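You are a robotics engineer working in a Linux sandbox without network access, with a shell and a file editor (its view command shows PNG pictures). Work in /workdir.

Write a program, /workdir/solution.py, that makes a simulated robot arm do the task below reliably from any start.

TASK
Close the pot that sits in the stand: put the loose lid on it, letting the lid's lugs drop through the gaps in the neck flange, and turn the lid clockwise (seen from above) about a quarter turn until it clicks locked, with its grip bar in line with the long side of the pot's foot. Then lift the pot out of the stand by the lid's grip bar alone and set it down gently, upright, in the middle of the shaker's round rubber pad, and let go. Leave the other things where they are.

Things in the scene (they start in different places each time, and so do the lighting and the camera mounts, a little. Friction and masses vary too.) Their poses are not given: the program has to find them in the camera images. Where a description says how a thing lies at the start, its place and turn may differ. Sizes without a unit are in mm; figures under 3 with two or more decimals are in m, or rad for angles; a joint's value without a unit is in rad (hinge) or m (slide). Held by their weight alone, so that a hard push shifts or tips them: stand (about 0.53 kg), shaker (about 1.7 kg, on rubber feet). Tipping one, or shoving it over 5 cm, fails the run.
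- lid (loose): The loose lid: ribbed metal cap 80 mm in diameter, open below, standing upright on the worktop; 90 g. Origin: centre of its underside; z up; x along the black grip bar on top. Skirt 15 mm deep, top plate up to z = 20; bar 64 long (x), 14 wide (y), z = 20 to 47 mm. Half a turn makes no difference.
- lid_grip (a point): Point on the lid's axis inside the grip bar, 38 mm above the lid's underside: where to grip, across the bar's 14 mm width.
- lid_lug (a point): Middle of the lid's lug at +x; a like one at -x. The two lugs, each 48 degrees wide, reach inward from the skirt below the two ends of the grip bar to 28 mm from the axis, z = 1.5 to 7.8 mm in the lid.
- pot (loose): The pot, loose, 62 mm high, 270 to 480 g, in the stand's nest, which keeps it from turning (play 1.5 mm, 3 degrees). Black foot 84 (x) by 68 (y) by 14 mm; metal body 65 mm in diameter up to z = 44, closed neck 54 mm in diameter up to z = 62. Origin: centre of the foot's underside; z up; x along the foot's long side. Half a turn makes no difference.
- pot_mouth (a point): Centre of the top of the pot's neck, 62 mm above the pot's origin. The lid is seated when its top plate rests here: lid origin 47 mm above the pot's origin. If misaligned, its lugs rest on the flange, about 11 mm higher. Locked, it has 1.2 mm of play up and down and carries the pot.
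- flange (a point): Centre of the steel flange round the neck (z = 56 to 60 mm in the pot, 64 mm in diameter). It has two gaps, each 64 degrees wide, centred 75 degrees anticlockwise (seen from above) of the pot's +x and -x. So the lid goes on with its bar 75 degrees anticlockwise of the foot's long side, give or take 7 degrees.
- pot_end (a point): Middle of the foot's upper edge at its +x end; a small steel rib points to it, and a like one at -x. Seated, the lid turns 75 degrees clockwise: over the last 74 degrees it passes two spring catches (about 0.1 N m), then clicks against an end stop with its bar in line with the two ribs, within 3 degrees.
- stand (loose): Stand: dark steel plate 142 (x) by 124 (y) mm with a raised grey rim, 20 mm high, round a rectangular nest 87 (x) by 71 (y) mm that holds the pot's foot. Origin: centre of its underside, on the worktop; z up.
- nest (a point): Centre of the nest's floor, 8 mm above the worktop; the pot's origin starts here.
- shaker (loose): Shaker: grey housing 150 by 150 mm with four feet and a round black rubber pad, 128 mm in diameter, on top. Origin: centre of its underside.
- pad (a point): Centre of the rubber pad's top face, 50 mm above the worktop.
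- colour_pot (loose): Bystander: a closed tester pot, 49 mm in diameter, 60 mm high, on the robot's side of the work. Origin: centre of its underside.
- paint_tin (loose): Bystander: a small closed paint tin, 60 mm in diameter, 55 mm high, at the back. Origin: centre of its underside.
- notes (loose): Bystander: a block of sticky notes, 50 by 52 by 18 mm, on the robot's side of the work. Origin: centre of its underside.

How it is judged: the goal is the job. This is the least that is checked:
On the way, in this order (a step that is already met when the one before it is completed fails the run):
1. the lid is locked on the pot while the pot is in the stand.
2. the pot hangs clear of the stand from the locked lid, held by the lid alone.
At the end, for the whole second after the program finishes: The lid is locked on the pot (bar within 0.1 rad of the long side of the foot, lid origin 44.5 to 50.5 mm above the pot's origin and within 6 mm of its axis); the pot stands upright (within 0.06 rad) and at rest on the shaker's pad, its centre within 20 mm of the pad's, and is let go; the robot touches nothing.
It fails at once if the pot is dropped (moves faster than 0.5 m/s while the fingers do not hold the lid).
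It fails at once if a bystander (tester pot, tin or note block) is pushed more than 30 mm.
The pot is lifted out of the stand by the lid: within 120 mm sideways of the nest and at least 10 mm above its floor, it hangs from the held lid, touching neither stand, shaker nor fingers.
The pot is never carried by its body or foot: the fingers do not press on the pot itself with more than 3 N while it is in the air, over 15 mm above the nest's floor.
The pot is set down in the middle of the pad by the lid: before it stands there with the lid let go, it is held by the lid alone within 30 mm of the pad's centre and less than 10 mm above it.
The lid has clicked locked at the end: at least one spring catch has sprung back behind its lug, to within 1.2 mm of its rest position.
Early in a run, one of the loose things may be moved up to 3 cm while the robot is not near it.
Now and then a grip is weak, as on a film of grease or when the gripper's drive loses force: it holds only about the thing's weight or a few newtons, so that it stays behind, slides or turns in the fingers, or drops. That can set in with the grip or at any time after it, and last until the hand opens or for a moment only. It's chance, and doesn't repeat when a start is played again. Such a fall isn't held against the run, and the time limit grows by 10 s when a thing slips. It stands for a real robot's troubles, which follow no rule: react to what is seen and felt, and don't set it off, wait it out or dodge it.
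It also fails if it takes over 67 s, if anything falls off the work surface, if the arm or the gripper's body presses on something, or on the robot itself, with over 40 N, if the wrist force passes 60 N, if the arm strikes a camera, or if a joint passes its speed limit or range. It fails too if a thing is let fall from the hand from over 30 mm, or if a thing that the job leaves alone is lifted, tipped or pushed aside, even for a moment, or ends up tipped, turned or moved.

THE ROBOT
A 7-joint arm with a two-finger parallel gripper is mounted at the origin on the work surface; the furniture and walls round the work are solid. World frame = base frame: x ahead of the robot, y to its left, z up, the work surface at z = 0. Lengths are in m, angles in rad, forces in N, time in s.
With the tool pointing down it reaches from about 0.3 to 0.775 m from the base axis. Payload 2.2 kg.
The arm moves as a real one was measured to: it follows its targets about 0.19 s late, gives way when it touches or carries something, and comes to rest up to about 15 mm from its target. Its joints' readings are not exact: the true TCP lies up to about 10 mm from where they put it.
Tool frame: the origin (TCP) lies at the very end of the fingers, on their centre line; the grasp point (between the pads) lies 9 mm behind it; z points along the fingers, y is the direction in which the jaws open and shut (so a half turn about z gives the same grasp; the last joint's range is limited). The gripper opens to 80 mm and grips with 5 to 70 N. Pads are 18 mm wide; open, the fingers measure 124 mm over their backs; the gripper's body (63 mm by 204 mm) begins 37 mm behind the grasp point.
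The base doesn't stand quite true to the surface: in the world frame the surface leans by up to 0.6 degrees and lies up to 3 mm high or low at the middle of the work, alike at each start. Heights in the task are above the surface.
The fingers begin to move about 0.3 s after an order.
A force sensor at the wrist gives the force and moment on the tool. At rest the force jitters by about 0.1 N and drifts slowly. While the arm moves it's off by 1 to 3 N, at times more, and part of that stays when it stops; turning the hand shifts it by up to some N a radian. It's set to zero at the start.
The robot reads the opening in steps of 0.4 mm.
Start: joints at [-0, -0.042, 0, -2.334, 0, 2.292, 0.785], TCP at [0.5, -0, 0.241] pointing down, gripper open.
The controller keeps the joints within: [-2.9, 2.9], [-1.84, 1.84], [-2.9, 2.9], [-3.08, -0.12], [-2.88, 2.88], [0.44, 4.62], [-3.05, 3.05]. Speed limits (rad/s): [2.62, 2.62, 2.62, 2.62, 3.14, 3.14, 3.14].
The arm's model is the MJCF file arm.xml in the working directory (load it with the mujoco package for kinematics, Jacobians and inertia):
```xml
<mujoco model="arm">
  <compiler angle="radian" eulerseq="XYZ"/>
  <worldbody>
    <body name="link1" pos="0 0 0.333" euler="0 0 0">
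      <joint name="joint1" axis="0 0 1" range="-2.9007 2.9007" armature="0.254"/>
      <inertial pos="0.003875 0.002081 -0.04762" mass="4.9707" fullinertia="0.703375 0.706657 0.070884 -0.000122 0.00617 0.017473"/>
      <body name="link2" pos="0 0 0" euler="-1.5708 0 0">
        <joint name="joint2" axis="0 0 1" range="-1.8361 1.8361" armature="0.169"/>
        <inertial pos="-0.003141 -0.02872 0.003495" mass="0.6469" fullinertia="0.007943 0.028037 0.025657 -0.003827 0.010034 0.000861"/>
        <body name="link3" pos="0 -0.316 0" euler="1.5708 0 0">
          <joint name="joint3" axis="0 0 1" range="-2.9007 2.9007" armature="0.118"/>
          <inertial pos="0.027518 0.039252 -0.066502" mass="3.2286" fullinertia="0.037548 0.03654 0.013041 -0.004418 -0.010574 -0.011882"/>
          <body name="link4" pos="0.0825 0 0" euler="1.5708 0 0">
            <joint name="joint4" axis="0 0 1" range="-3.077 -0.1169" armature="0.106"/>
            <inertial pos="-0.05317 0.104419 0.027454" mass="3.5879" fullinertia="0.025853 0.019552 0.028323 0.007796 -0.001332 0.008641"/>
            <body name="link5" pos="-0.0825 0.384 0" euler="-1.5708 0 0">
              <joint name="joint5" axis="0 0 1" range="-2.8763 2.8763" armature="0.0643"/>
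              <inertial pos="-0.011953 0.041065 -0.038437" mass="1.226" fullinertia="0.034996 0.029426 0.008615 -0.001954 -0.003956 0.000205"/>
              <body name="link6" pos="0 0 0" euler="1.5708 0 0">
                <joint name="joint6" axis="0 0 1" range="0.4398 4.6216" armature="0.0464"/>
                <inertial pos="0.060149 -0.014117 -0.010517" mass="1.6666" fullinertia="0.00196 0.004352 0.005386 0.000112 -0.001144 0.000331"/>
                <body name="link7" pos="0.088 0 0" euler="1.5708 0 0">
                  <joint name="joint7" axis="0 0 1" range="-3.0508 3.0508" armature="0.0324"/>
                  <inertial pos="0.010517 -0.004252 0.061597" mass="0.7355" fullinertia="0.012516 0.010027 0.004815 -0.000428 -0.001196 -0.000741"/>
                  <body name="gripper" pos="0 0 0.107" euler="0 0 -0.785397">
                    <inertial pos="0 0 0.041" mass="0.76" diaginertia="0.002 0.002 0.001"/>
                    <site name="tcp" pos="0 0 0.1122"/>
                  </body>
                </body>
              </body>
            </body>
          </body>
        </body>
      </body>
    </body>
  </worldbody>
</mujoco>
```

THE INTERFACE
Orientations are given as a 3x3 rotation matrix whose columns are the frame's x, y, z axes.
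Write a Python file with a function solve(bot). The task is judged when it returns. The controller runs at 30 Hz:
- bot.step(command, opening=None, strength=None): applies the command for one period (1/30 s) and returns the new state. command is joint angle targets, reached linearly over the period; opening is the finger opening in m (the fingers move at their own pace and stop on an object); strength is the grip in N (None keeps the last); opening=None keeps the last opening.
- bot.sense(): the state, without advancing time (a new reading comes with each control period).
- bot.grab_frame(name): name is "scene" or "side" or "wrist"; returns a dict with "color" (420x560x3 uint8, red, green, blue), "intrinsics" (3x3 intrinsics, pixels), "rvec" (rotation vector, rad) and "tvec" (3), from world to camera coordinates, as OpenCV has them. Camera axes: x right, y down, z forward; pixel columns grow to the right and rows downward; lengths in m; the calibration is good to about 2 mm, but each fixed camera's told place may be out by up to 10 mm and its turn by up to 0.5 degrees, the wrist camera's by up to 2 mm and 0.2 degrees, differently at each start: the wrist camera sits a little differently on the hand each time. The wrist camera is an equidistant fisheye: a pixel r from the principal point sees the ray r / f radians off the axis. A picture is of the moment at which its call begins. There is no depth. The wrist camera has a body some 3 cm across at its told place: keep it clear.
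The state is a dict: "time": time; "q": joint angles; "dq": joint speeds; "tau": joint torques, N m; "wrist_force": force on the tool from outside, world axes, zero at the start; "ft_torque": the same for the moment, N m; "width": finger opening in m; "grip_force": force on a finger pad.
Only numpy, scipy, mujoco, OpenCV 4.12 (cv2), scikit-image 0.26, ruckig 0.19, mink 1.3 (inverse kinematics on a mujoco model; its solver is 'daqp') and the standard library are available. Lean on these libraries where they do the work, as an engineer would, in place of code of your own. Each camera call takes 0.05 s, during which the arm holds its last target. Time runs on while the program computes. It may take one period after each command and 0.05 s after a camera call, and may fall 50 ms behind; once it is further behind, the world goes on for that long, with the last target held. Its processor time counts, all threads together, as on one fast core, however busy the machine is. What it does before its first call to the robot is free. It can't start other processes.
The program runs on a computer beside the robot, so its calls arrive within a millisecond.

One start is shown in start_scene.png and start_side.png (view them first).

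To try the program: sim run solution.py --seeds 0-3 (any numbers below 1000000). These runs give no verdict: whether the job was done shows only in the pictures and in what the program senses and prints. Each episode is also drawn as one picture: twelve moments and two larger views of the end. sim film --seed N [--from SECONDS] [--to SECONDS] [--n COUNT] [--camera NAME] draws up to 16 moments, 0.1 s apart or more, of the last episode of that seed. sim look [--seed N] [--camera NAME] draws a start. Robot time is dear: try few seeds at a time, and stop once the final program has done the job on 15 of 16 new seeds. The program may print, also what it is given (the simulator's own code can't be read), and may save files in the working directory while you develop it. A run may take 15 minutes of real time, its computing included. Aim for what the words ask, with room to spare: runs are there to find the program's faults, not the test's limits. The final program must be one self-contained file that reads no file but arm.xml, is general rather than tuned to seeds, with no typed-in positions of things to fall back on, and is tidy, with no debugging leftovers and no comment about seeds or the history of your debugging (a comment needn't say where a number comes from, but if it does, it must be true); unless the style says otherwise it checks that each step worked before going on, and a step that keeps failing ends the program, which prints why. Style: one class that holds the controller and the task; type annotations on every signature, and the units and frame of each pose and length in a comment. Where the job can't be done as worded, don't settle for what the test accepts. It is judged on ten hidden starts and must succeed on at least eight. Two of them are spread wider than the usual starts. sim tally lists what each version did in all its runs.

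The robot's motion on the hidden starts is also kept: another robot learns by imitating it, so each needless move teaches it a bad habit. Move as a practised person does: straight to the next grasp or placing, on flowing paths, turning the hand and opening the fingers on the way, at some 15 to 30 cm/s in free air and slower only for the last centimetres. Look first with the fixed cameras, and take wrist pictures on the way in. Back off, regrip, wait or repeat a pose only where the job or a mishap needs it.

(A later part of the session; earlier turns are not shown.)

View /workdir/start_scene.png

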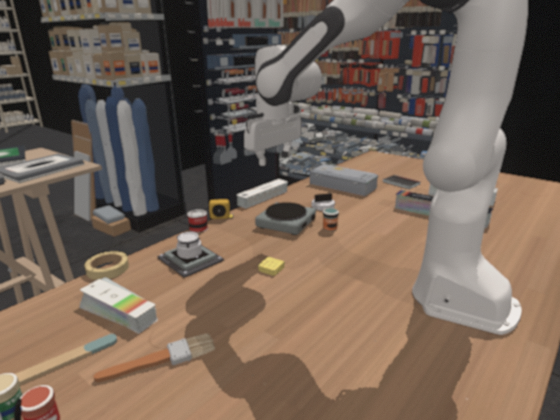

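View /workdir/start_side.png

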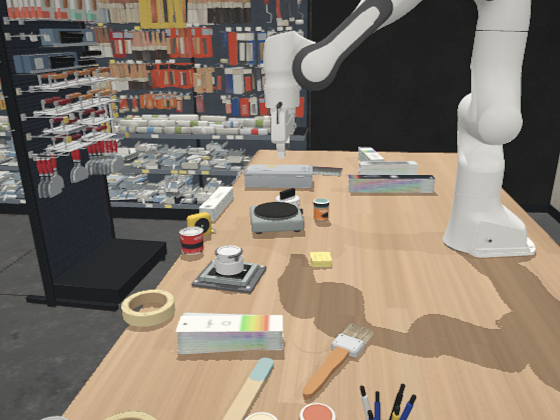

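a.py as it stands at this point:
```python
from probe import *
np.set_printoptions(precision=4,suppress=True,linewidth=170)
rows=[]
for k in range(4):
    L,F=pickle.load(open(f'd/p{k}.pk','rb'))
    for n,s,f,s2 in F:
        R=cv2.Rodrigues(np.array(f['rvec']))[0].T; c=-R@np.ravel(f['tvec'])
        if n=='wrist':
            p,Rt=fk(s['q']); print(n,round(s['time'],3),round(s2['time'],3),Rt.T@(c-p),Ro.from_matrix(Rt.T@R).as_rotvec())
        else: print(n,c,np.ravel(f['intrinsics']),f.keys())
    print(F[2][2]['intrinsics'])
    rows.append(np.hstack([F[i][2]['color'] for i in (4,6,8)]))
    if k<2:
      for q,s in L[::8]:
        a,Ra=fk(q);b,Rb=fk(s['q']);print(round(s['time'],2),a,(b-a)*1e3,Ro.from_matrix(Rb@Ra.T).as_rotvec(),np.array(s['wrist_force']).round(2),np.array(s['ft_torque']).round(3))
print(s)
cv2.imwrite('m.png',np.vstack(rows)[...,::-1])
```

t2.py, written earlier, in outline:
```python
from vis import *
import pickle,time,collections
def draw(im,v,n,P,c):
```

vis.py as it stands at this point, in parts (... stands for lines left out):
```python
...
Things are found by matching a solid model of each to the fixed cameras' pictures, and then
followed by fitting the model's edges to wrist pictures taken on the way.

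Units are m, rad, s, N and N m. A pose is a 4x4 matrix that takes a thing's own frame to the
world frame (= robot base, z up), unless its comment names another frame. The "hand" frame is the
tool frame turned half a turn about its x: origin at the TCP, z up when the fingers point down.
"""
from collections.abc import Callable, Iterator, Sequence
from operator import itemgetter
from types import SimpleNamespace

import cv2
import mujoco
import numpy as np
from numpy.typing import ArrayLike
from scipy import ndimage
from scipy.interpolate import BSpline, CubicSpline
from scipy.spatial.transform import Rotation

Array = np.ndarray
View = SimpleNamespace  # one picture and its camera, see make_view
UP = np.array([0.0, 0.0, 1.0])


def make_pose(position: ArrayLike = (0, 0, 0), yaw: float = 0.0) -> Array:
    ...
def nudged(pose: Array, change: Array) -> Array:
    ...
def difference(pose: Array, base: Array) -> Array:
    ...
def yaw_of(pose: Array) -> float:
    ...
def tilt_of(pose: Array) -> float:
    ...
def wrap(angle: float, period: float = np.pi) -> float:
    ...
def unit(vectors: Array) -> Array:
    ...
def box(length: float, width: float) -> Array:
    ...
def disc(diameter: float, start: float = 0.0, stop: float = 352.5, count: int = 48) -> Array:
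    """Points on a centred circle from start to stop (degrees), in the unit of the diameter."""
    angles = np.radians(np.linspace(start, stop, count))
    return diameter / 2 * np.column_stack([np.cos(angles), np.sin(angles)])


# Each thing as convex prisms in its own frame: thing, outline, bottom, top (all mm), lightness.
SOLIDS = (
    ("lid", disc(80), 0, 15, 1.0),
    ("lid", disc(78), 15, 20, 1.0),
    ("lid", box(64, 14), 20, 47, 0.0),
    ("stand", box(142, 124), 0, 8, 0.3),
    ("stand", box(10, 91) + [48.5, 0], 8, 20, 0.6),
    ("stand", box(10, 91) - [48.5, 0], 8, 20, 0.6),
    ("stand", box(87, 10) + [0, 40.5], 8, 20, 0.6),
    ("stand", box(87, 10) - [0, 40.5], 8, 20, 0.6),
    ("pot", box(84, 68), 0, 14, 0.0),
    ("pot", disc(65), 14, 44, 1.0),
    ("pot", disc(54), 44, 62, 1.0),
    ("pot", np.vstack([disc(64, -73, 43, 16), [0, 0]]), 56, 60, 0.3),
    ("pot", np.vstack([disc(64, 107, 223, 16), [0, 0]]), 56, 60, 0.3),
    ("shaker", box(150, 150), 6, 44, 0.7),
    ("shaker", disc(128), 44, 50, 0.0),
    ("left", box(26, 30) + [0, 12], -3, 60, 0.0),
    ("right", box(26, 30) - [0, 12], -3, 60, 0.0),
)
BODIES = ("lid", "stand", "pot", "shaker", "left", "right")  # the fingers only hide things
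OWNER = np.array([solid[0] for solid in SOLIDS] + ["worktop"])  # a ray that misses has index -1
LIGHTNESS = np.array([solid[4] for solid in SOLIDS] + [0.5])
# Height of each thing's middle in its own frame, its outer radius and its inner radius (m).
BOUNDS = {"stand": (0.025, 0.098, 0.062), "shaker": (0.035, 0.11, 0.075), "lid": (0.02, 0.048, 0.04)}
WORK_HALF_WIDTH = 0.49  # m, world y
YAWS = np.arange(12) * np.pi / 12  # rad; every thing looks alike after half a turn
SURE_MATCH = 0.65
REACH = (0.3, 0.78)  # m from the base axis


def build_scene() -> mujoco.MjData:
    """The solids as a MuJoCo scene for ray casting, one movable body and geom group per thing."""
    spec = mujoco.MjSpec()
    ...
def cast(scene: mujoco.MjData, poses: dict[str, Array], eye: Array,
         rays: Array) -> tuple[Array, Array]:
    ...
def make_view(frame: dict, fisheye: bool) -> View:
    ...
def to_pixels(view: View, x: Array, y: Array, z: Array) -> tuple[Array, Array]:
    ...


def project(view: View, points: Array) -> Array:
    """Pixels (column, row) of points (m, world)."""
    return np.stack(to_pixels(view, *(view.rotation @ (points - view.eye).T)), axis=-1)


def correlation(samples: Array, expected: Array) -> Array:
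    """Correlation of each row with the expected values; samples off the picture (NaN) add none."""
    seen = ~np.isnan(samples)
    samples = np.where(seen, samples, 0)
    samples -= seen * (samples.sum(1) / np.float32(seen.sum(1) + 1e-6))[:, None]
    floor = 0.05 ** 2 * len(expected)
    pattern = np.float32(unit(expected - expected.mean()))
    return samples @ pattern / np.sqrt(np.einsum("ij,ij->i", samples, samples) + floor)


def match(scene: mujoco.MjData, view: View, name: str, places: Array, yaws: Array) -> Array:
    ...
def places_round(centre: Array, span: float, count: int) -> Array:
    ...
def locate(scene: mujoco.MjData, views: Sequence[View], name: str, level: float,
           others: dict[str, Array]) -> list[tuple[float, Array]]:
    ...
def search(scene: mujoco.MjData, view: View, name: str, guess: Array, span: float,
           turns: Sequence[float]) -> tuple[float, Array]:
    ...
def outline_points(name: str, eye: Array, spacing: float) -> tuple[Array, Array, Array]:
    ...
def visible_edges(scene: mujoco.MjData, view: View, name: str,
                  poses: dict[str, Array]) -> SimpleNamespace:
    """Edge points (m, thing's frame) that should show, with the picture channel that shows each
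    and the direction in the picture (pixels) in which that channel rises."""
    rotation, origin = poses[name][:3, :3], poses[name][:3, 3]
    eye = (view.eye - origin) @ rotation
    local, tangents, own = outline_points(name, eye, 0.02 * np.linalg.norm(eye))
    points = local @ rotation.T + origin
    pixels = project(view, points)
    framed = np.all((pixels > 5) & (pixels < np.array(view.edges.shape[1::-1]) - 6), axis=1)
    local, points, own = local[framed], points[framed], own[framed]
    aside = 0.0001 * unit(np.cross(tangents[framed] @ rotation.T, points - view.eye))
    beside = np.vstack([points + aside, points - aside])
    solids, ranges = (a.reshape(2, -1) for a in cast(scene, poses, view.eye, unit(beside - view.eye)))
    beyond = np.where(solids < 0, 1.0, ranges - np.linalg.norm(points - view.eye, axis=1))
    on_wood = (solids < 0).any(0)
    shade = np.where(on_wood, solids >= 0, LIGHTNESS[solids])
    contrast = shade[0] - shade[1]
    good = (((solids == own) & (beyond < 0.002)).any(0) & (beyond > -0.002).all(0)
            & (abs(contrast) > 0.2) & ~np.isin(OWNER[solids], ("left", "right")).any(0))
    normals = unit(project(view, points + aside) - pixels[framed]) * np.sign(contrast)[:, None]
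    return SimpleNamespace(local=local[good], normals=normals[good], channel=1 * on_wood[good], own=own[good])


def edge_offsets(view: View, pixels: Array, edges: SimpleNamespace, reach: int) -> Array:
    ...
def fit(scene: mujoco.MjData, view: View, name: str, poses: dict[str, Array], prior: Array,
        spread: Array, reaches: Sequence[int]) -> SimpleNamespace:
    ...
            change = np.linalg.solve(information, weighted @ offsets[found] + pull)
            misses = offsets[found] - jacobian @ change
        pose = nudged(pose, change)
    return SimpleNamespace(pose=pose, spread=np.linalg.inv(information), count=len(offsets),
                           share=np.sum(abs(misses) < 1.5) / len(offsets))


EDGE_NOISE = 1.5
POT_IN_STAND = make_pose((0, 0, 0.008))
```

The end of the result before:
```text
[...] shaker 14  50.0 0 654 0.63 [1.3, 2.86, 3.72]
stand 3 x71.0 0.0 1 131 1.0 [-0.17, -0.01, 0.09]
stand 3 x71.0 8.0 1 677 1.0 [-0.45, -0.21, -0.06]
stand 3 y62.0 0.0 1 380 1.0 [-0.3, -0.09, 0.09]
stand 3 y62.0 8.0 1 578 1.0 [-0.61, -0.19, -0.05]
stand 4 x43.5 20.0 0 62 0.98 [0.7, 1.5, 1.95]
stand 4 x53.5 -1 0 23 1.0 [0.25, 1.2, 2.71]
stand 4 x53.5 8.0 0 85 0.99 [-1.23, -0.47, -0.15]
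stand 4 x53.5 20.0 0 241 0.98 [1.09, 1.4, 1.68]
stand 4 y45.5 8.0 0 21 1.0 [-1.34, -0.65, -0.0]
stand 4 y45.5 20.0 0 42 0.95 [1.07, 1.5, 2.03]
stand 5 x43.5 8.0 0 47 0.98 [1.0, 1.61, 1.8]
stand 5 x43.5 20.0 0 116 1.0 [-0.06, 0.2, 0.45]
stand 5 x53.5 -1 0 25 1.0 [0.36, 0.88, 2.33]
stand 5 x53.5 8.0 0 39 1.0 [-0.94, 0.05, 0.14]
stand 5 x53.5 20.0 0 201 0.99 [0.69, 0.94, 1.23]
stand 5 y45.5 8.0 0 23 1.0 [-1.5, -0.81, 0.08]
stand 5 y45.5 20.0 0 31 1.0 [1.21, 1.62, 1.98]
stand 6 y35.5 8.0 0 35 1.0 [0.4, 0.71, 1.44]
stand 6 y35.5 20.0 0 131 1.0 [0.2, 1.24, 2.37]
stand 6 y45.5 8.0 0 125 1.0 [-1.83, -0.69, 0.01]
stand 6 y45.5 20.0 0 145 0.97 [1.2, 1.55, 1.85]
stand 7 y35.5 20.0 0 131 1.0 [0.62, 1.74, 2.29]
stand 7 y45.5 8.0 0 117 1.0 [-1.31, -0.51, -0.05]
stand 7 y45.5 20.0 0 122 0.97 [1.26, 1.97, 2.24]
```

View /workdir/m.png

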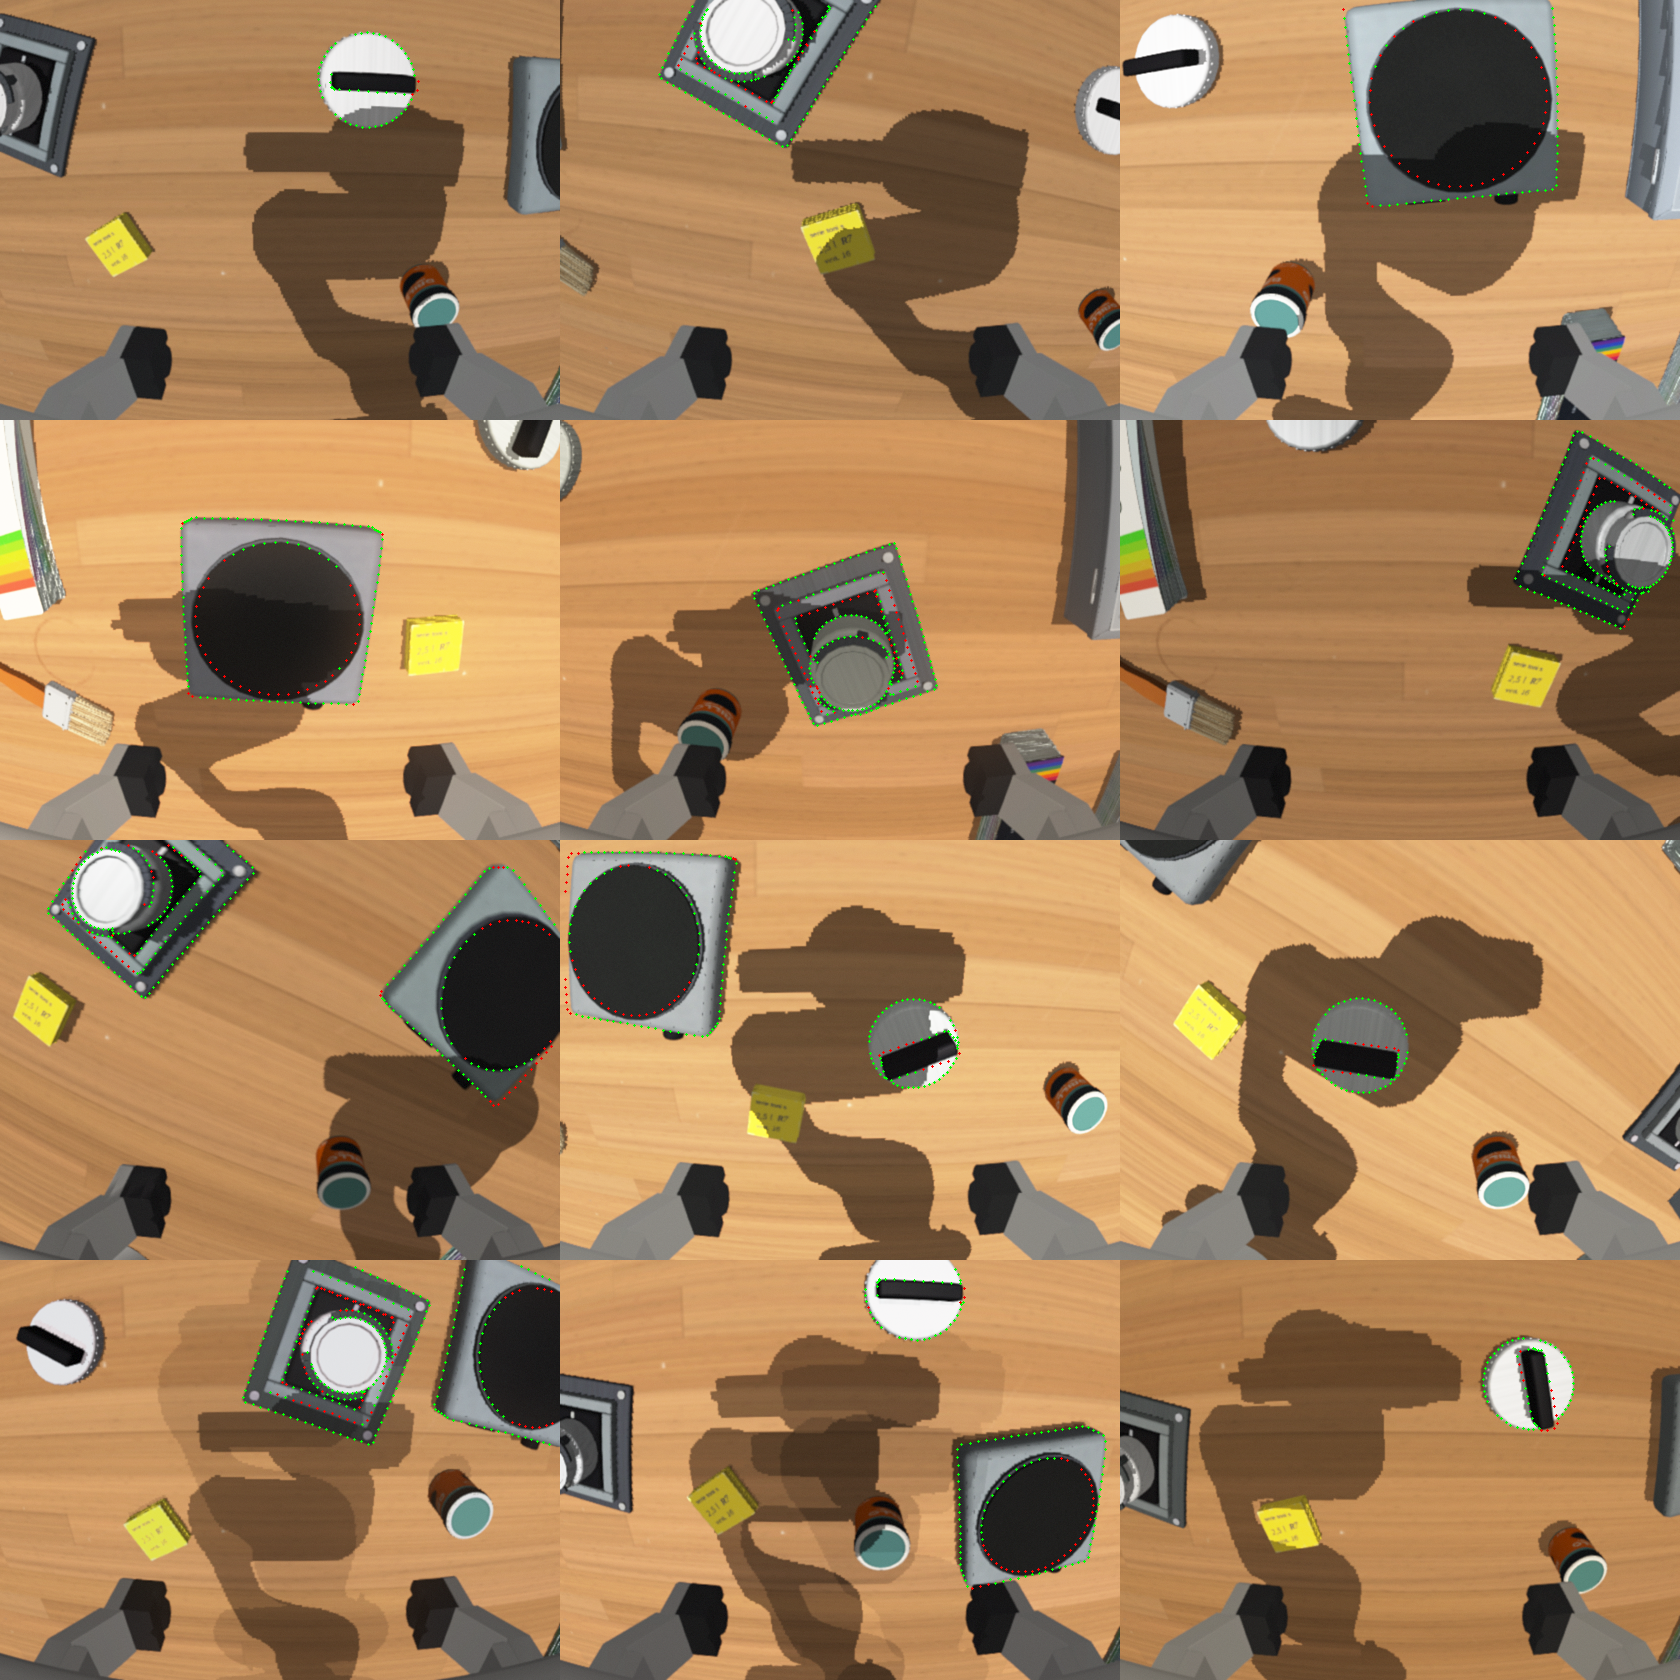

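```bash
cd /workdir; python - <<'E'
s=open('vis.py').read()
s=s.replace("\n\nEDGE_NOISE = 1.5\nPOT_IN_STAND = make_pose((0, 0, 0.008))\n","")
s=s.replace("SURE_MATCH = 0.65","""SURE_MATCH, LEAST_MATCH = 0.65, 0.4  # scores of match()
EDGE_NOISE = 1.5  # pixels
POT_IN_STAND = make_pose((0, 0, 0.008))  # pot pose, stand frame
LOCKED_LID = make_pose((0, 0, 0.047))  # lid pose, pot frame
LOCK_TURN = np.radians(75)
SEATED_LID = make_pose((0, 0, 0.047), LOCK_TURN)  # lid pose before the turn, pot frame""")
s=s.replace("from scipy.interpolate import BSpline, CubicSpline\n","").replace("import mujoco\nimport numpy as np\n","import mink\nimport mujoco\nimport numpy as np\nimport ruckig\n").replace("from collections.abc import Callable, Iterator, Sequence","from collections import deque\nfrom collections.abc import Callable, Sequence")
a=s.index('def box(');b=s.index('def disc(')
s=s[:a]+'''def box(length: float, width: float, cut: float = 0.0) -> Array:
    """Outline of a centred rectangle with its corners cut off, in the unit of the arguments."""
    x, y = length / 2, width / 2
    half = [(x, y - cut), (x - cut, y), (cut - x, y), (-x, y - cut)] if cut else [(x, y), (-x, y)]
    return np.vstack([half, np.negative(half)])


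'''+s[b:]
a=s.index('SOLIDS = (');b=s.index('    ("pot", disc(65)')
s=s[:a]+'''SOLIDS = (
    ("lid", disc(80), 0, 15, 1.0),
    ("lid", disc(78), 15, 20, 1.0),
    ("lid", box(64, 14, 1.5), 20, 45, 0.0),
    ("lid", box(61, 11, 1), 45, 47, 0.0),
    ("stand", box(142, 124), 0, 7.5, 0.3),
    ("stand", box(11, 93) + [49, 0], 7.5, 20, 0.6),
    ("stand", box(11, 93) - [49, 0], 7.5, 20, 0.6),
    ("stand", box(87, 11) + [0, 41], 7.5, 20, 0.6),
    ("stand", box(87, 11) - [0, 41], 7.5, 20, 0.6),
    ("pot", box(84, 68), 0, 14, 0.0),
'''+s[b:]
s=s.replace('box(150, 150), 6, 44','box(149, 149, 4), 8, 39').replace('disc(128), 44, 50','disc(128), 43, 50')
s=s.replace('''            & (abs(contrast) > 0.2) & ~np.isin(OWNER[solids], ("left", "right")).any(0))
''','''            & (abs(contrast) > 0.2) & ~np.isin(OWNER[solids], ("left", "right")).any(0))
    if name == "pot":  # the black foot merges with the dark gap round it
        good &= (LIGHTNESS[own] > 0) | (OWNER[solids] != "stand").all(0)
''')
s=s.replace('''def correlation(''','''def blank_out(view: View, poses: dict[str, Array]) -> None:
    """Keep the part of the picture that the posed things cover out of match()."""
    for name, outline, bottom, top, _ in SOLIDS:
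        if name in poses:
            corners = np.array([(x, y, z) for x, y in outline for z in (bottom, top)]) / 1000
            pixels = project(view, corners @ poses[name][:3, :3].T + poses[name][:3, 3])
            cv2.fillConvexPoly(view.regions, cv2.convexHull(np.int32(pixels)), (np.nan, np.nan))


def correlation(''')
open('vis.py','w').write(s)
E
cat > task.py <<'E'


PERIOD, PICTURE_TIME, PICTURE_GAP = 1 / 30, 0.05, 0.2  # s
HAND_IN_TOOL = np.diag([1.0, -1.0, -1.0, 1.0])

# The arm's response, modelled on recorded free motion: a delayed spring and damper at the joints
# and at the flange (N/m then N m/rad), with dry friction and a steady load in each joint (N m).
DELAY = 0.07
JOINT_SPRING = np.array([40, 30, 50, 25, 35, 25, 10.0])
JOINT_DAMPER = np.array([5.3, 7.2, 6.05, 5.3, 3.7, 2.7, 1.22])
FLANGE_SPRING = np.repeat([400.0, 15.0], 3)
FLANGE_DAMPER = np.repeat([37.0, 2.0], 3)
JOINT_FRICTION = np.array([0.93, 0.99, 0.87, 0.76, 0.76, 0.75, 0.31])
JOINT_LOAD = np.array([0.1, -1.2, 0.0, 1.05, 0.08, 0.05, -0.04])

# Hand coordinates are x, y, z of the TCP (m, world), the lean about world x and y, and the yaw
# (rad, not wrapped). Speeds are given for four groups of them: level, vertical, lean, yaw.
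GROUPS = (slice(0, 2), slice(2, 3), slice(3, 5), slice(5, 6))
FREE_SPEED = (0.28, 0.22, 0.6, 1.7)  # m/s, rad/s
BRAKING = (0.6, 0.6, 2.0, 4.0)  # m/s^2, rad/s^2

HAND_ON_LID = make_pose((0, 0, 0.028))  # hand pose for the grasp, lid frame
BAR_WIDTH, OPENING = 0.014, 0.042  # m
GRIP_FORCE, PRESS_FORCE, LID_WEIGHT, POT_WEIGHT = 60.0, 6.0, 0.9, 3.7  # N
STOP_TORQUE = 0.3  # N m
ROUGH_SPREAD = np.diag([0.01, 0.01, 0.006, 0.012, 0.012, 0.15]) ** 2  # m, rad, world axes
FALLEN_SPREAD = np.diag([0.01, 0.01, 0.015, 0.2, 0.2, 0.2]) ** 2
GOOD_SHARE = 0.55  # of edge points that must agree with a fitted pose
MAX_MISHAPS = 5


def hand_pose(coordinates: Array) -> Array:
    """Pose of the hand at the given hand coordinates."""
    return nudged(make_pose(coordinates[:3], coordinates[5]), np.r_[0, 0, 0, coordinates[3:5], 0])


def hand_coordinates(pose: Array, near: float) -> Array:
    """Hand coordinates of a hand pose, with the yaw within half a turn of near (rad)."""
    lean = unit(np.cross(UP, pose[:3, 2])) * tilt_of(pose)
    yaw = yaw_of(nudged(pose, np.r_[0, 0, 0, -lean]))
    return np.r_[pose[:3, 3], lean[:2], near + wrap(yaw - near, 2 * np.pi)]


def facing(pose: Array, yaw: float) -> Array:
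    """The pose or its half-turned twin, whichever heads nearer to yaw (rad)."""
    return pose if np.cos(yaw_of(pose) - yaw) > 0 else pose @ make_pose(yaw=np.pi)


def reachable_yaws(pose: Array, turn: float = 0.0) -> Array:
    """Hand yaws (rad) along the pose's x that leave the last joint room for a clockwise turn."""
    yaws = yaw_of(pose) + np.pi * np.arange(-2, 3)
    last_joint = np.pi / 4 + np.arctan2(pose[1, 3], pose[0, 3]) - yaws
    return yaws[(last_joint > -2.6) & (last_joint + turn < 2.6)]


class PotCloser:
    """Controller and task. A step that goes wrong raises RuntimeError, and run() recovers."""

    def __init__(self, bot: Any) -> None:
        cv2.setNumThreads(1)
        self.bot = bot
        self.scene = build_scene()
        self.model = mujoco.MjModel.from_xml_path("arm.xml")
        self.data = mujoco.MjData(self.model)  # the arm as measured
        self.planned = mink.Configuration(self.model)  # the arm as it should be
        self.tool_task = mink.FrameTask("tcp", "site", position_cost=1.0, orientation_cost=0.3)
        self.elbow_task = mink.PostureTask(self.model, cost=[0, 0, 0.02, 0, 0, 0, 0])
        self.elbow_task.set_target(np.zeros(7))
        self.smoother = ruckig.Ruckig(6)
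        self.motion = ruckig.InputParameter(6)  # in hand coordinates
        self.motion.control_interface = ruckig.ControlInterface.Velocity
        self.motion.synchronization = ruckig.Synchronization.No
        self.motion.max_acceleration = [1.0, 1.0, 1.0, 4.0, 4.0, 7.0]
        self.motion.max_jerk = [12.0, 12.0, 12.0, 50.0, 50.0, 90.0]

        self.forces = deque(maxlen=15)  # recent upward wrist forces, N
        self.read(bot.sense())
        self.planned.update(self.state["q"])
        self.motion.current_position = hand_coordinates(self.hand, 0.0)
        self.clock = self.state["time"]  # s, up to which the motion is planned
        self.history = deque([np.r_[self.clock, self.state["q"], np.zeros(7)]], maxlen=10)
        self.trim = np.zeros(7)  # integral joint torques, N m
        self.lag = np.zeros(6)  # planned minus measured hand pose: m, rad, world axes
        self.yielding = np.zeros(6, bool)  # world axes along which the hand gives way
        self.lift_force = 0.0  # N, upward at the TCP
        self.opening = OPENING
        self.picture_time = -np.inf  # s

        self.hand_in_camera = np.eye(4)  # hand pose, wrist camera frame
        self.poses: dict[str, Array] = {}  # of the things, world
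        self.spreads: dict[str, Array] = {}  # covariances, of the things the wrist camera has found
        self.grip: Array | None = None  # lid pose, hand frame, while it is held
        self.first_grip = np.eye(4)  # the same, as the fingers closed
        self.locked = False
        self.in_stand = True

    # ---- Arm control ----

    @property
    def here(self) -> Array:
        """The planned hand coordinates."""
        return np.array(self.motion.current_position)

    def read(self, state: dict) -> None:
        """Take in a new robot state; self.hand becomes the measured hand pose (world)."""
        self.state = state
        self.forces.append(state["wrist_force"][2])
        self.data.qpos[:] = state["q"]
        mujoco.mj_forward(self.model, self.data)
        tool = make_pose(self.data.site("tcp").xpos)
        tool[:3, :3] = self.data.site("tcp").xmat.reshape(3, 3)
        self.hand = tool @ HAND_IN_TOOL

    def steer(self, goal: Array, speeds: Sequence[float] = FREE_SPEED, lead: float = 0.0) -> None:
        """Move towards goal (hand coordinates) for one period, planning lead (s) beyond it."""
        velocity = np.zeros(6)
        for group, speed, braking in zip(GROUPS, speeds, BRAKING):
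            way = (goal - self.here)[group]
            ease = braking / 9
            stoppable = np.sqrt(2 * braking * np.linalg.norm(way) + ease ** 2) - ease
            velocity[group] = unit(way) * min(speed, stoppable)
        self.motion.target_velocity = velocity
        state = self.bot.sense()
        until = state["time"] + PERIOD + lead
        trajectory = ruckig.Trajectory(6)
        self.smoother.calculate(self.motion, trajectory)
        (self.motion.current_position, self.motion.current_velocity,
         self.motion.current_acceleration) = trajectory.at_time(np.clip(until - self.clock, 0, 0.1))
        self.clock = until
        self.read(self.bot.step(self.joint_targets(state), self.opening, GRIP_FORCE))

    def joint_targets(self, state: dict) -> Array:
        """Joint targets (rad) at which the soft arm exerts the torques that the plan needs."""
        self.tool_task.set_target(mink.SE3.from_matrix(hand_pose(self.here) @ HAND_IN_TOOL))
        for _ in range(2):
            step = mink.solve_ik(self.planned, [self.tool_task, self.elbow_task], 1.0, "daqp", 1e-6)
            self.planned.integrate_inplace(step, 1.0)
        tip, flange = np.zeros((6, 7)), np.zeros((6, 7))
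        mujoco.mj_jacSite(self.model, self.data, tip[:3], tip[3:], self.model.site("tcp").id)
        mujoco.mj_jacBody(self.model, self.data, flange[:3], flange[3:],
                          self.model.body("gripper").id)
        inverse = np.linalg.pinv(tip * [1, 1, 0, 1, 1, 1, 1])  # the third joint stays put
        speed = inverse @ self.motion.current_velocity
        self.history.append(np.r_[self.clock, self.planned.q, speed])
        times, *columns = np.array(self.history).T
        due = np.array([np.interp(state["time"] - DELAY, times, column) for column in columns])
        error, speed_error = due[:7] - state["q"], due[7:] - state["dq"]
        self.lag = tip @ error
        give = inverse @ (self.yielding * self.lag)
        error -= give
        speed_error -= inverse @ (self.yielding * (tip @ speed_error))

        spring = np.diag(JOINT_SPRING) + flange.T * FLANGE_SPRING @ flange
        damper = np.diag(JOINT_DAMPER) + flange.T * FLANGE_DAMPER @ flange
        if not self.yielding.any():
            self.trim = np.clip(self.trim + 2 * PERIOD * spring @ error,
                                -2 * JOINT_FRICTION, 2 * JOINT_FRICTION)
        torque = np.zeros(7)
        mujoco.mj_mulM(self.model, self.data, torque, inverse @ self.motion.current_acceleration)
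        torque += damper @ speed + JOINT_LOAD + self.lift_force * tip[2] + self.trim
        torque += 0.9 * JOINT_FRICTION * np.tanh((speed + 3 * (error + 0.09 * speed_error)) / 0.01)
        return (self.planned.q - give + 0.5 * error + 0.08 * speed_error
                + np.linalg.solve(spring, torque))

    def give_way(self, axes: Sequence[int], lift_force: float) -> None:
        """Yield along these world axes and exert lift_force (N); others hold where they got to."""
        shift = self.yielding * self.lag
        tip = np.zeros((6, 7))
        mujoco.mj_jacSite(self.model, self.data, tip[:3], tip[3:], self.model.site("tcp").id)
        for entry in self.history:
            entry[1:8] -= np.linalg.pinv(tip * [1, 1, 0, 1, 1, 1, 1]) @ shift
        self.motion.current_position = self.here - shift
        self.lag -= shift
        self.yielding = np.isin(np.arange(6), axes)
        self.lift_force = lift_force

    def within(self, seconds: float, failure: str) -> Iterator[float]:
        """Yield the time spent (s) again and again; raise the failure once it passes seconds."""
        start = self.state["time"]
        while self.state["time"] - start < seconds:
            yield self.state["time"] - start
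        raise RuntimeError(failure)

    def touching(self) -> bool:
        """Whether a slow descent has met something."""
        return self.forces[-1] - np.median(self.forces) > 3.5 or self.lag[2] < -0.003

    # ---- Looking ----

    def survey(self) -> None:
        """Find stand, shaker and lid roughly with the fixed cameras."""
        views = self.fixed_views()
        poses = {}
        for name in BOUNDS:
            found = locate(self.scene, views, name, 0.0, poses)
            if not found or found[0][0] < LEAST_MATCH:
                raise RuntimeError(f"the fixed cameras do not show the {name}")
            poses[name] = found[0][1]
        self.poses = poses | {"pot": poses["stand"] @ POT_IN_STAND}

    def fixed_views(self) -> list[View]:
        """New pictures from both fixed cameras."""
        return [make_view(self.bot.grab_frame(name), False) for name in ("scene", "side")]

    def wrist_view(self) -> View:
        """A new wrist picture, with the hand's and the fingers' poses (world) at that moment."""
        self.read(self.bot.sense())
        self.picture_time = self.state["time"]
        view = make_view(self.bot.grab_frame("wrist"), True)
        camera = make_pose(view.eye)
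        camera[:3, :3] = view.rotation.T
        if not self.poses:  # the arm has not moved yet
            self.hand_in_camera = np.linalg.inv(camera) @ self.hand
        view.hand = camera @ self.hand_in_camera
        view.fingers = {name: view.hand @ make_pose((0, side * self.state["width"] / 2, 0))
                        for name, side in (("left", 1), ("right", -1))}
        return view

    def moved(self, name: str, pose: Array) -> dict[str, Array]:
        """All poses after one thing moves to pose; the pot goes with what it is attached to."""
        poses = self.poses | {name: pose}
        if name == ("stand" if self.in_stand else "lid"):
            poses["pot"] = pose @ np.linalg.inv(self.poses[name]) @ self.poses["pot"]
        return poses

    def refine(self, view: View, name: str, prior: Array, spread: Array,
               *rounds: Sequence[int]) -> SimpleNamespace:
        """Fit a thing's edges, working out anew which are visible for each round of reaches."""
        result = SimpleNamespace(pose=prior)
        for reaches in rounds:
            poses = self.moved(name, result.pose) | view.fingers
            result = fit(self.scene, view, name, poses, prior, spread, reaches)
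        return result

    def track(self, view: View, name: str) -> bool:
        """Update a resting thing's pose from a wrist picture; search for it if it has moved."""
        pose = self.poses[name]
        column, row = project(view, pose[:3, 3] + BOUNDS[name][0] * UP)
        if not (30 < column < 530 and 10 < row < 380):
            return False
        result = SimpleNamespace(share=0.0, count=0)
        if name in self.spreads:
            drift = np.diag([0.0007] * 3 + [0.001, 0.001, 0.004]) ** 2  # of the arm's own errors
            result = self.refine(view, name, pose, self.spreads[name] + drift, (7, 3))
        if result.share < GOOD_SHARE:
            blank_out(view, view.fingers | {key: self.poses[key] for key in self.carried()})
            turns = {"lid": (-0.5, 0, 0.5, np.pi / 2), "stand": (0, np.pi / 2), "shaker": (0,)}
            pose = search(self.scene, view, name, pose, 0.066, turns[name])[1]
            pose = search(self.scene, view, name, pose, 0.012, (-0.17, 0, 0.17))[1]
            result = self.refine(view, name, pose, ROUGH_SPREAD, (16, 9), (6, 3))
        if result.share < GOOD_SHARE or result.count < 40:
            return False
        self.poses, self.spreads[name] = self.moved(name, result.pose), result.spread
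        return True

    def carried(self) -> tuple[str, ...]:
        """The things that move with the hand."""
        return () if self.grip is None else ("lid",) if self.in_stand else ("lid", "pot")

    def track_pot(self, view: View) -> None:
        """Update where the pot sits within the play of its nest."""
        play = np.diag([0.001, 0.001, 0.0002, 0.001, 0.001, 0.025]) ** 2  # m, rad
        spread = self.spreads.get("pot", play) + 0.03 * play
        result = self.refine(view, "pot", self.poses["pot"], spread, (5, 3))
        if result.share > GOOD_SHARE:
            self.poses["pot"], self.spreads["pot"] = result.pose, result.spread

    def track_grip(self, view: View) -> None:
        """Measure how the lid sits in the fingers."""
        self.poses = self.moved("lid", view.hand @ self.grip)
        spread = np.diag([0.002] * 3 + [0.01] * 3) ** 2  # m, rad
        result = fit(self.scene, view, "lid", self.poses | view.fingers,
                     view.hand @ self.first_grip, spread, (12, 4))
        if result.share > 0.4:
            self.grip = np.linalg.inv(view.hand) @ result.pose
            self.poses = self.moved("lid", result.pose)

    def advance(self, goal: Array, speeds: Sequence[float], watched: str | None) -> None:
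        """Steer for one period, mind the grip, and now and then look at the watched thing."""
        look = watched is not None and self.state["time"] - self.picture_time > PICTURE_GAP
        self.steer(goal, speeds, PICTURE_TIME / 2 if look else 0.0)
        if look:
            view = self.wrist_view()
            if self.grip is not None:
                self.track_grip(view)
            if self.track(view, watched) and watched == "stand":
                self.track_pot(view)
        if self.grip is not None:
            self.check_grip()

    def check_grip(self) -> None:
        """Raise if the fingers no longer hold the bar as they took it."""
        if self.state["width"] < BAR_WIDTH - 0.004:
            raise RuntimeError("the lid slipped out of the fingers")

    # ---- Task ----

    def travel(self, target: Callable[[], Array], watched: str, leave: float, cruise: float,
               hover: float, tolerance: float, creep: float) -> None:
        """Arc over to hover (m) above target(), in hand coordinates, and arrive sinking at creep.

        The TCP sets off sideways above the height leave and flies at cruise (m, world z). It sinks
        once the wrist camera has found the watched thing, down a funnel that ends tolerance (m) wide.
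        """
        under_way = False
        for _ in self.within(7, f"could not line up with the {watched}"):
            goal, here = target(), self.here
            height = here[2] - goal[2]
            goal[:2] += hand_pose(goal)[:2, 2] * np.clip(height, 0, 0.06)  # come in along the axis
            off = np.linalg.norm((goal - here)[:2]) + 0.04 * np.linalg.norm((goal - here)[3:])
            lined_up = watched in self.spreads and off + np.linalg.norm(self.lag[:2]) < tolerance
            if lined_up and height < hover + 0.001:
                return
            if watched not in self.spreads:
                goal[2] = cruise
            elif not lined_up:
                goal[2] = min(goal[2] + hover + 1.2 * off, max(cruise, goal[2] + hover))
            under_way = under_way or here[2] > min(leave, goal[2] - 0.003)
            speeds = np.array(FREE_SPEED) * [under_way, 1, under_way, under_way]
            if goal[2] < here[2]:
                speeds[1] = min(speeds[1], creep + 4 * max(height - hover, 0))
            self.advance(goal, speeds, watched)

    def grasp_lid(self) -> None:
        """Take the lid by its bar, with the hand turned to suit what follows."""
        yaws = reachable_yaws(self.poses["lid"], self.turn_left() if self.lid_on_pot() else 0.0)
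        effort = abs(yaws - self.here[5])
        if not self.lid_on_pot():
            later = reachable_yaws(self.poses["pot"] @ SEATED_LID, LOCK_TURN)
            effort += 0.8 * abs(yaws[:, None] - later).min(1)
        yaw = yaws[effort.argmin()]

        def target() -> Array:
            return hand_coordinates(facing(self.poses["lid"], yaw) @ HAND_ON_LID, yaw)

        level = target()[2]
        self.travel(target, "lid", level + 0.03, level + 0.1, 0.024, 0.006, 0.07)
        for _ in self.within(3, "the fingers did not close on the grip bar"):
            goal = target()
            if self.hand[2, 3] - goal[2] < 0.014:
                self.opening = 0.0
            if self.lag[2] < -0.006:
                raise RuntimeError("the fingers met something on the way to the bar")
            self.advance(goal, (0.05, 0.07, 0.3, 0.5), "lid" if self.opening else None)
            if (abs(self.state["width"] - BAR_WIDTH) < 0.0015
                    and self.state["grip_force"] > GRIP_FORCE / 2):
                break
        seen = np.linalg.inv(self.hand) @ facing(self.poses["lid"], yaw)
        self.grip = self.first_grip = make_pose(seen[:3, 3] * [1, 0, 1])  # the jaws centre the bar
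        self.lift_force = LID_WEIGHT

    def lid_on_pot(self) -> bool:
        """Whether the lid's lugs are below the flange."""
        offset = (self.poses["lid"] - self.poses["pot"] @ LOCKED_LID)[:3, 3]  # m, world
        return self.locked or (np.linalg.norm(offset[:2]) < 0.008 and abs(offset[2]) < 0.004)

    def turn_left(self) -> float:
        """Clockwise turn (rad) that brings the bar in line with the pot's foot."""
        return wrap(yaw_of(self.poses["lid"]) - yaw_of(self.poses["pot"]) - 0.7) + 0.7

    def seat_lid(self) -> None:
        """Carry the lid to the pot and lower its lugs through the gaps in the flange."""
        yaws = reachable_yaws(self.poses["pot"] @ SEATED_LID, LOCK_TURN)
        yaw = yaws[abs(yaws - self.here[5]).argmin()]

        def target() -> Array:
            lid = facing(self.poses["pot"] @ SEATED_LID, yaw)
            return hand_coordinates(lid @ np.linalg.inv(self.grip), yaw)

        self.travel(target, "stand", 0.065, target()[2] + 0.07, 0.02, 0.0015, 0.03)
        for _ in self.within(2, "the lid did not meet the pot"):
            self.advance(target() - [0, 0, 0.01, 0, 0, 0], (0.02, 0.03, 0.1, 0.2), None)
            if self.touching():
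                break
        self.give_way([2], LID_WEIGHT - PRESS_FORCE)
        for spent in self.within(5, "the lugs did not drop through the gaps"):
            goal = target()
            if self.hand[2, 3] - goal[2] < 0.003:
                break
            radius = min(0.001 + 0.001 * spent, 0.004)  # m
            goal += [radius * np.cos(6 * spent), radius * np.sin(6 * spent), 0, 0, 0,
                     20 * radius * np.sin(4 * spent)]
            self.advance(goal, (0.03, 0, 0.1, 0.5), None)

    def lock_lid(self) -> None:
        """Press the lid lightly and turn it clockwise until the end stop is felt."""
        self.poses["lid"] = self.hand @ self.grip
        self.give_way([0, 1, 2], LID_WEIGHT - PRESS_FORCE)
        goal = self.here
        in_line = goal[5] - self.turn_left()  # hand yaw, rad
        goal[5] = in_line - 0.2
        rest = self.state["ft_torque"][2]
        for _ in self.within(5, "the lid did not reach its end stop"):
            left = self.here[5] - in_line
            self.advance(goal, (0, 0, 0, np.clip(0.15 + 4 * (left - 0.04), 0.15, 1.2)), None)
            if self.state["ft_torque"][2] - rest > (STOP_TORQUE if left < 0.06 else 0.7):
                break
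        self.poses["lid"] = self.hand @ self.grip
        if self.turn_left() > 0.08:
            raise RuntimeError("the lid jammed before its end stop")
        self.locked = True

    def move_pot(self) -> None:
        """Lift the pot by the lid and set it down in the middle of the pad."""
        self.give_way([], LID_WEIGHT + POT_WEIGHT)
        yaw = hand_coordinates(self.hand, self.here[5])[5] + 0.02
        self.in_stand = False
        self.poses["pot"] = self.poses["lid"] @ np.linalg.inv(LOCKED_LID)

        def target() -> Array:
            pad = self.poses["shaker"] @ make_pose((0, 0, 0.05), yaw - yaw_of(self.poses["shaker"]))
            return hand_coordinates(pad @ LOCKED_LID @ np.linalg.inv(self.grip), yaw)

        goal = np.r_[self.here[:5], yaw] + [0, 0, 0.06, 0, 0, 0]
        for _ in range(8):
            self.advance(goal, (0, 0.05, 0, 0.5), None)
        level = target()[2]
        self.travel(target, "shaker", level - 0.005, level + 0.032, 0.008, 0.005, 0.025)
        for _ in self.within(2, "the pot did not meet the pad"):
            self.advance(target() - [0, 0, 0.015, 0, 0, 0], (0.02, 0.025, 0.1, 0.2), None)
            if self.touching():
                break

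    def let_go(self) -> None:
        """Open the fingers and draw them up clear of the bar."""
        self.poses = self.moved("lid", self.hand @ self.grip)
        self.grip, self.opening = None, OPENING
        self.give_way([2], 0.0)
        for _ in self.within(2, "the fingers did not open"):
            self.steer(self.here)
            if self.state["width"] > BAR_WIDTH + 0.008:
                break
        self.give_way([], 0.0)
        goal = self.here + [0, 0, 0.07, 0, 0, 0]
        while goal[2] - self.here[2] > 0.003:
            self.advance(goal, FREE_SPEED, "lid")

    def run(self) -> None:
        self.wrist_view()
        self.survey()
        rough = self.poses["lid"]
        self.grasp_lid()
        for name in ("stand", "pot", "shaker"):
            self.poses[name][:2, 3] += 0.7 * (self.poses["lid"] - rough)[:2, 3]
        self.seat_lid()
        self.lock_lid()
        self.move_pot()
        self.let_go()


def solve(bot: Any) -> None:
    """Entry point: do the task with the given robot."""
    PotCloser(bot).run()
E
sed -i 's/^from collections.abc import Callable, Sequence/from collections.abc import Callable, Iterator, Sequence/; s/^from types import SimpleNamespace/&\nfrom typing import Any/' vis.py
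cat > hook.py <<'E'

import pickle,time,traceback,copy,sys
_fit=fit;LOG=dict(steps=[],frames=[],fits=[],ev=[]);C=None
def fit(scene,view,name,poses,prior,spread,reaches):
    r=_fit(scene,view,name,poses,prior,spread,reaches)
    LOG['fits'].append(dict(t=C.state['time'],f=len(LOG['frames'])-1,name=name,poses=copy.deepcopy(poses),prior=prior.copy(),spread=spread,reaches=reaches,pose=r.pose.copy(),share=r.share,count=r.count,hand=getattr(view,'hand',None),held=C.grip is not None));return r
class B:
    def __init__(s,b): s.b=b
    def sense(s): return s.b.sense()
    def step(s,c,o,f):
        o,f=tamper(o,f)
        st=s.b.step(c,o,f);LOG['steps'].append(dict(st,cmd=c,here=C.here,lag=C.lag.copy(),hand=C.hand,o=o,ph=LOG['ev'][-1][1]));return st
    def grab_frame(s,n):
        st=s.b.sense();f=s.b.grab_frame(n);LOG['frames'].append((n,st,f));return f
def tamper(o,f): return o,f
def _w(n):
    f=getattr(PotCloser,n)
    def g(s,*a,**k):
        LOG['ev'].append((round(s.state['time'],2),n));return f(s,*a,**k)
    setattr(PotCloser,n,g)
for n in 'survey grasp_lid seat_lid feel_for_gaps lock_lid lift_pot move_pot let_go recover put_down find_lid check_result'.split():
    if hasattr(PotCloser,n): _w(n)
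def solve(bot):
    global C
    C=PotCloser(B(bot))
    try: C.run()
    except Exception: print(traceback.format_exc())
    finally:
        k=int(time.time()*1000)%10**9;pickle.dump(LOG,open(f'd/r_{k}.pk','wb'));print('KEY',k,*[f'{n}@{t}' for t,n in LOG['ev']])
E
cat > go.sh <<'E'
cat vis.py task.py > solution.py; cat solution.py hook.py $2 > dev.py
sim run dev.py --seeds $1 > run.log; sed 's/(forces smoothed.*limit)//' run.log
python - <<'P'
import re,os
for b in re.split(r'^seed ',open('run.log').read(),flags=re.M):
    m=re.search(r'KEY (\d+)',b)
    if m: os.rename(f'd/r_{m[1]}.pk',f'd/r{b.split(":")[0]}.pk')
P
E
cat > show.py <<'E'
import sys,pickle
from t2 import *
L=pickle.load(open(f'd/r{sys.argv[1]}.pk','rb'));mode=sys.argv[2];a,b,k=(list(map(float,sys.argv[3:]))+[0,99,1][len(sys.argv)-3:])
if 's' in mode:
  for s in [s for s in L['steps'] if a<=s['time']<=b][::int(k)]:
    print(f"{s['time']:.2f} {s['ph'][:5]}",s['hand'][:3,3]*1e3,f"{np.degrees(yaw_of(s['hand'])):.1f} lag",s['lag']*1e3,'F',s['wrist_force'],'T',(s['ft_torque']*100).round().astype(int),f"w{s['width']*1e3:.1f} g{s['grip_force']:.0f}")
if 'f' in mode:
  for f in L['fits']:
    if a<=f['t']<=b:
      p=f['pose'];h=f['held'] and f['name']=='lid'
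      if h:p=np.linalg.inv(f['hand'])@p
      print(f"{f['t']:.2f} {f['f']} {'GRIP' if h else f['name']} {f['reaches']} {f['count']} {f['share']:.2f}",p[:3,3]*1e3,p[:2,2]*1e3,f"{np.degrees(yaw_of(p)):.1f}")
if 'i' in mode:
  ims=[]
  for i,(n,st,fr) in enumerate(L['frames']):
    if n=='wrist' and a<=st['time']<=b:
      im=fr['color'][...,::-1].copy();v=make_view(fr,True)
      for f in {f['name']:f for f in L['fits'] if f['f']==i}.values(): draw(im,v,f['name'],f['poses']|{f['name']:f['pose']},(0,255,0))
      cv2.putText(im,f"{i} {st['time']:.2f}",(5,20),0,.6,(255,0,0),2);ims.append(im)
  ims=[ims[i] for i in np.linspace(0,len(ims)-1,12).round().astype(int)]
  cv2.imwrite('m.png',np.vstack([np.hstack(ims[i*3:i*3+3]) for i in range(4)]))
E
bash go.sh 0; python show.py 0 fi; python show.py 0 s 0 99 3
```

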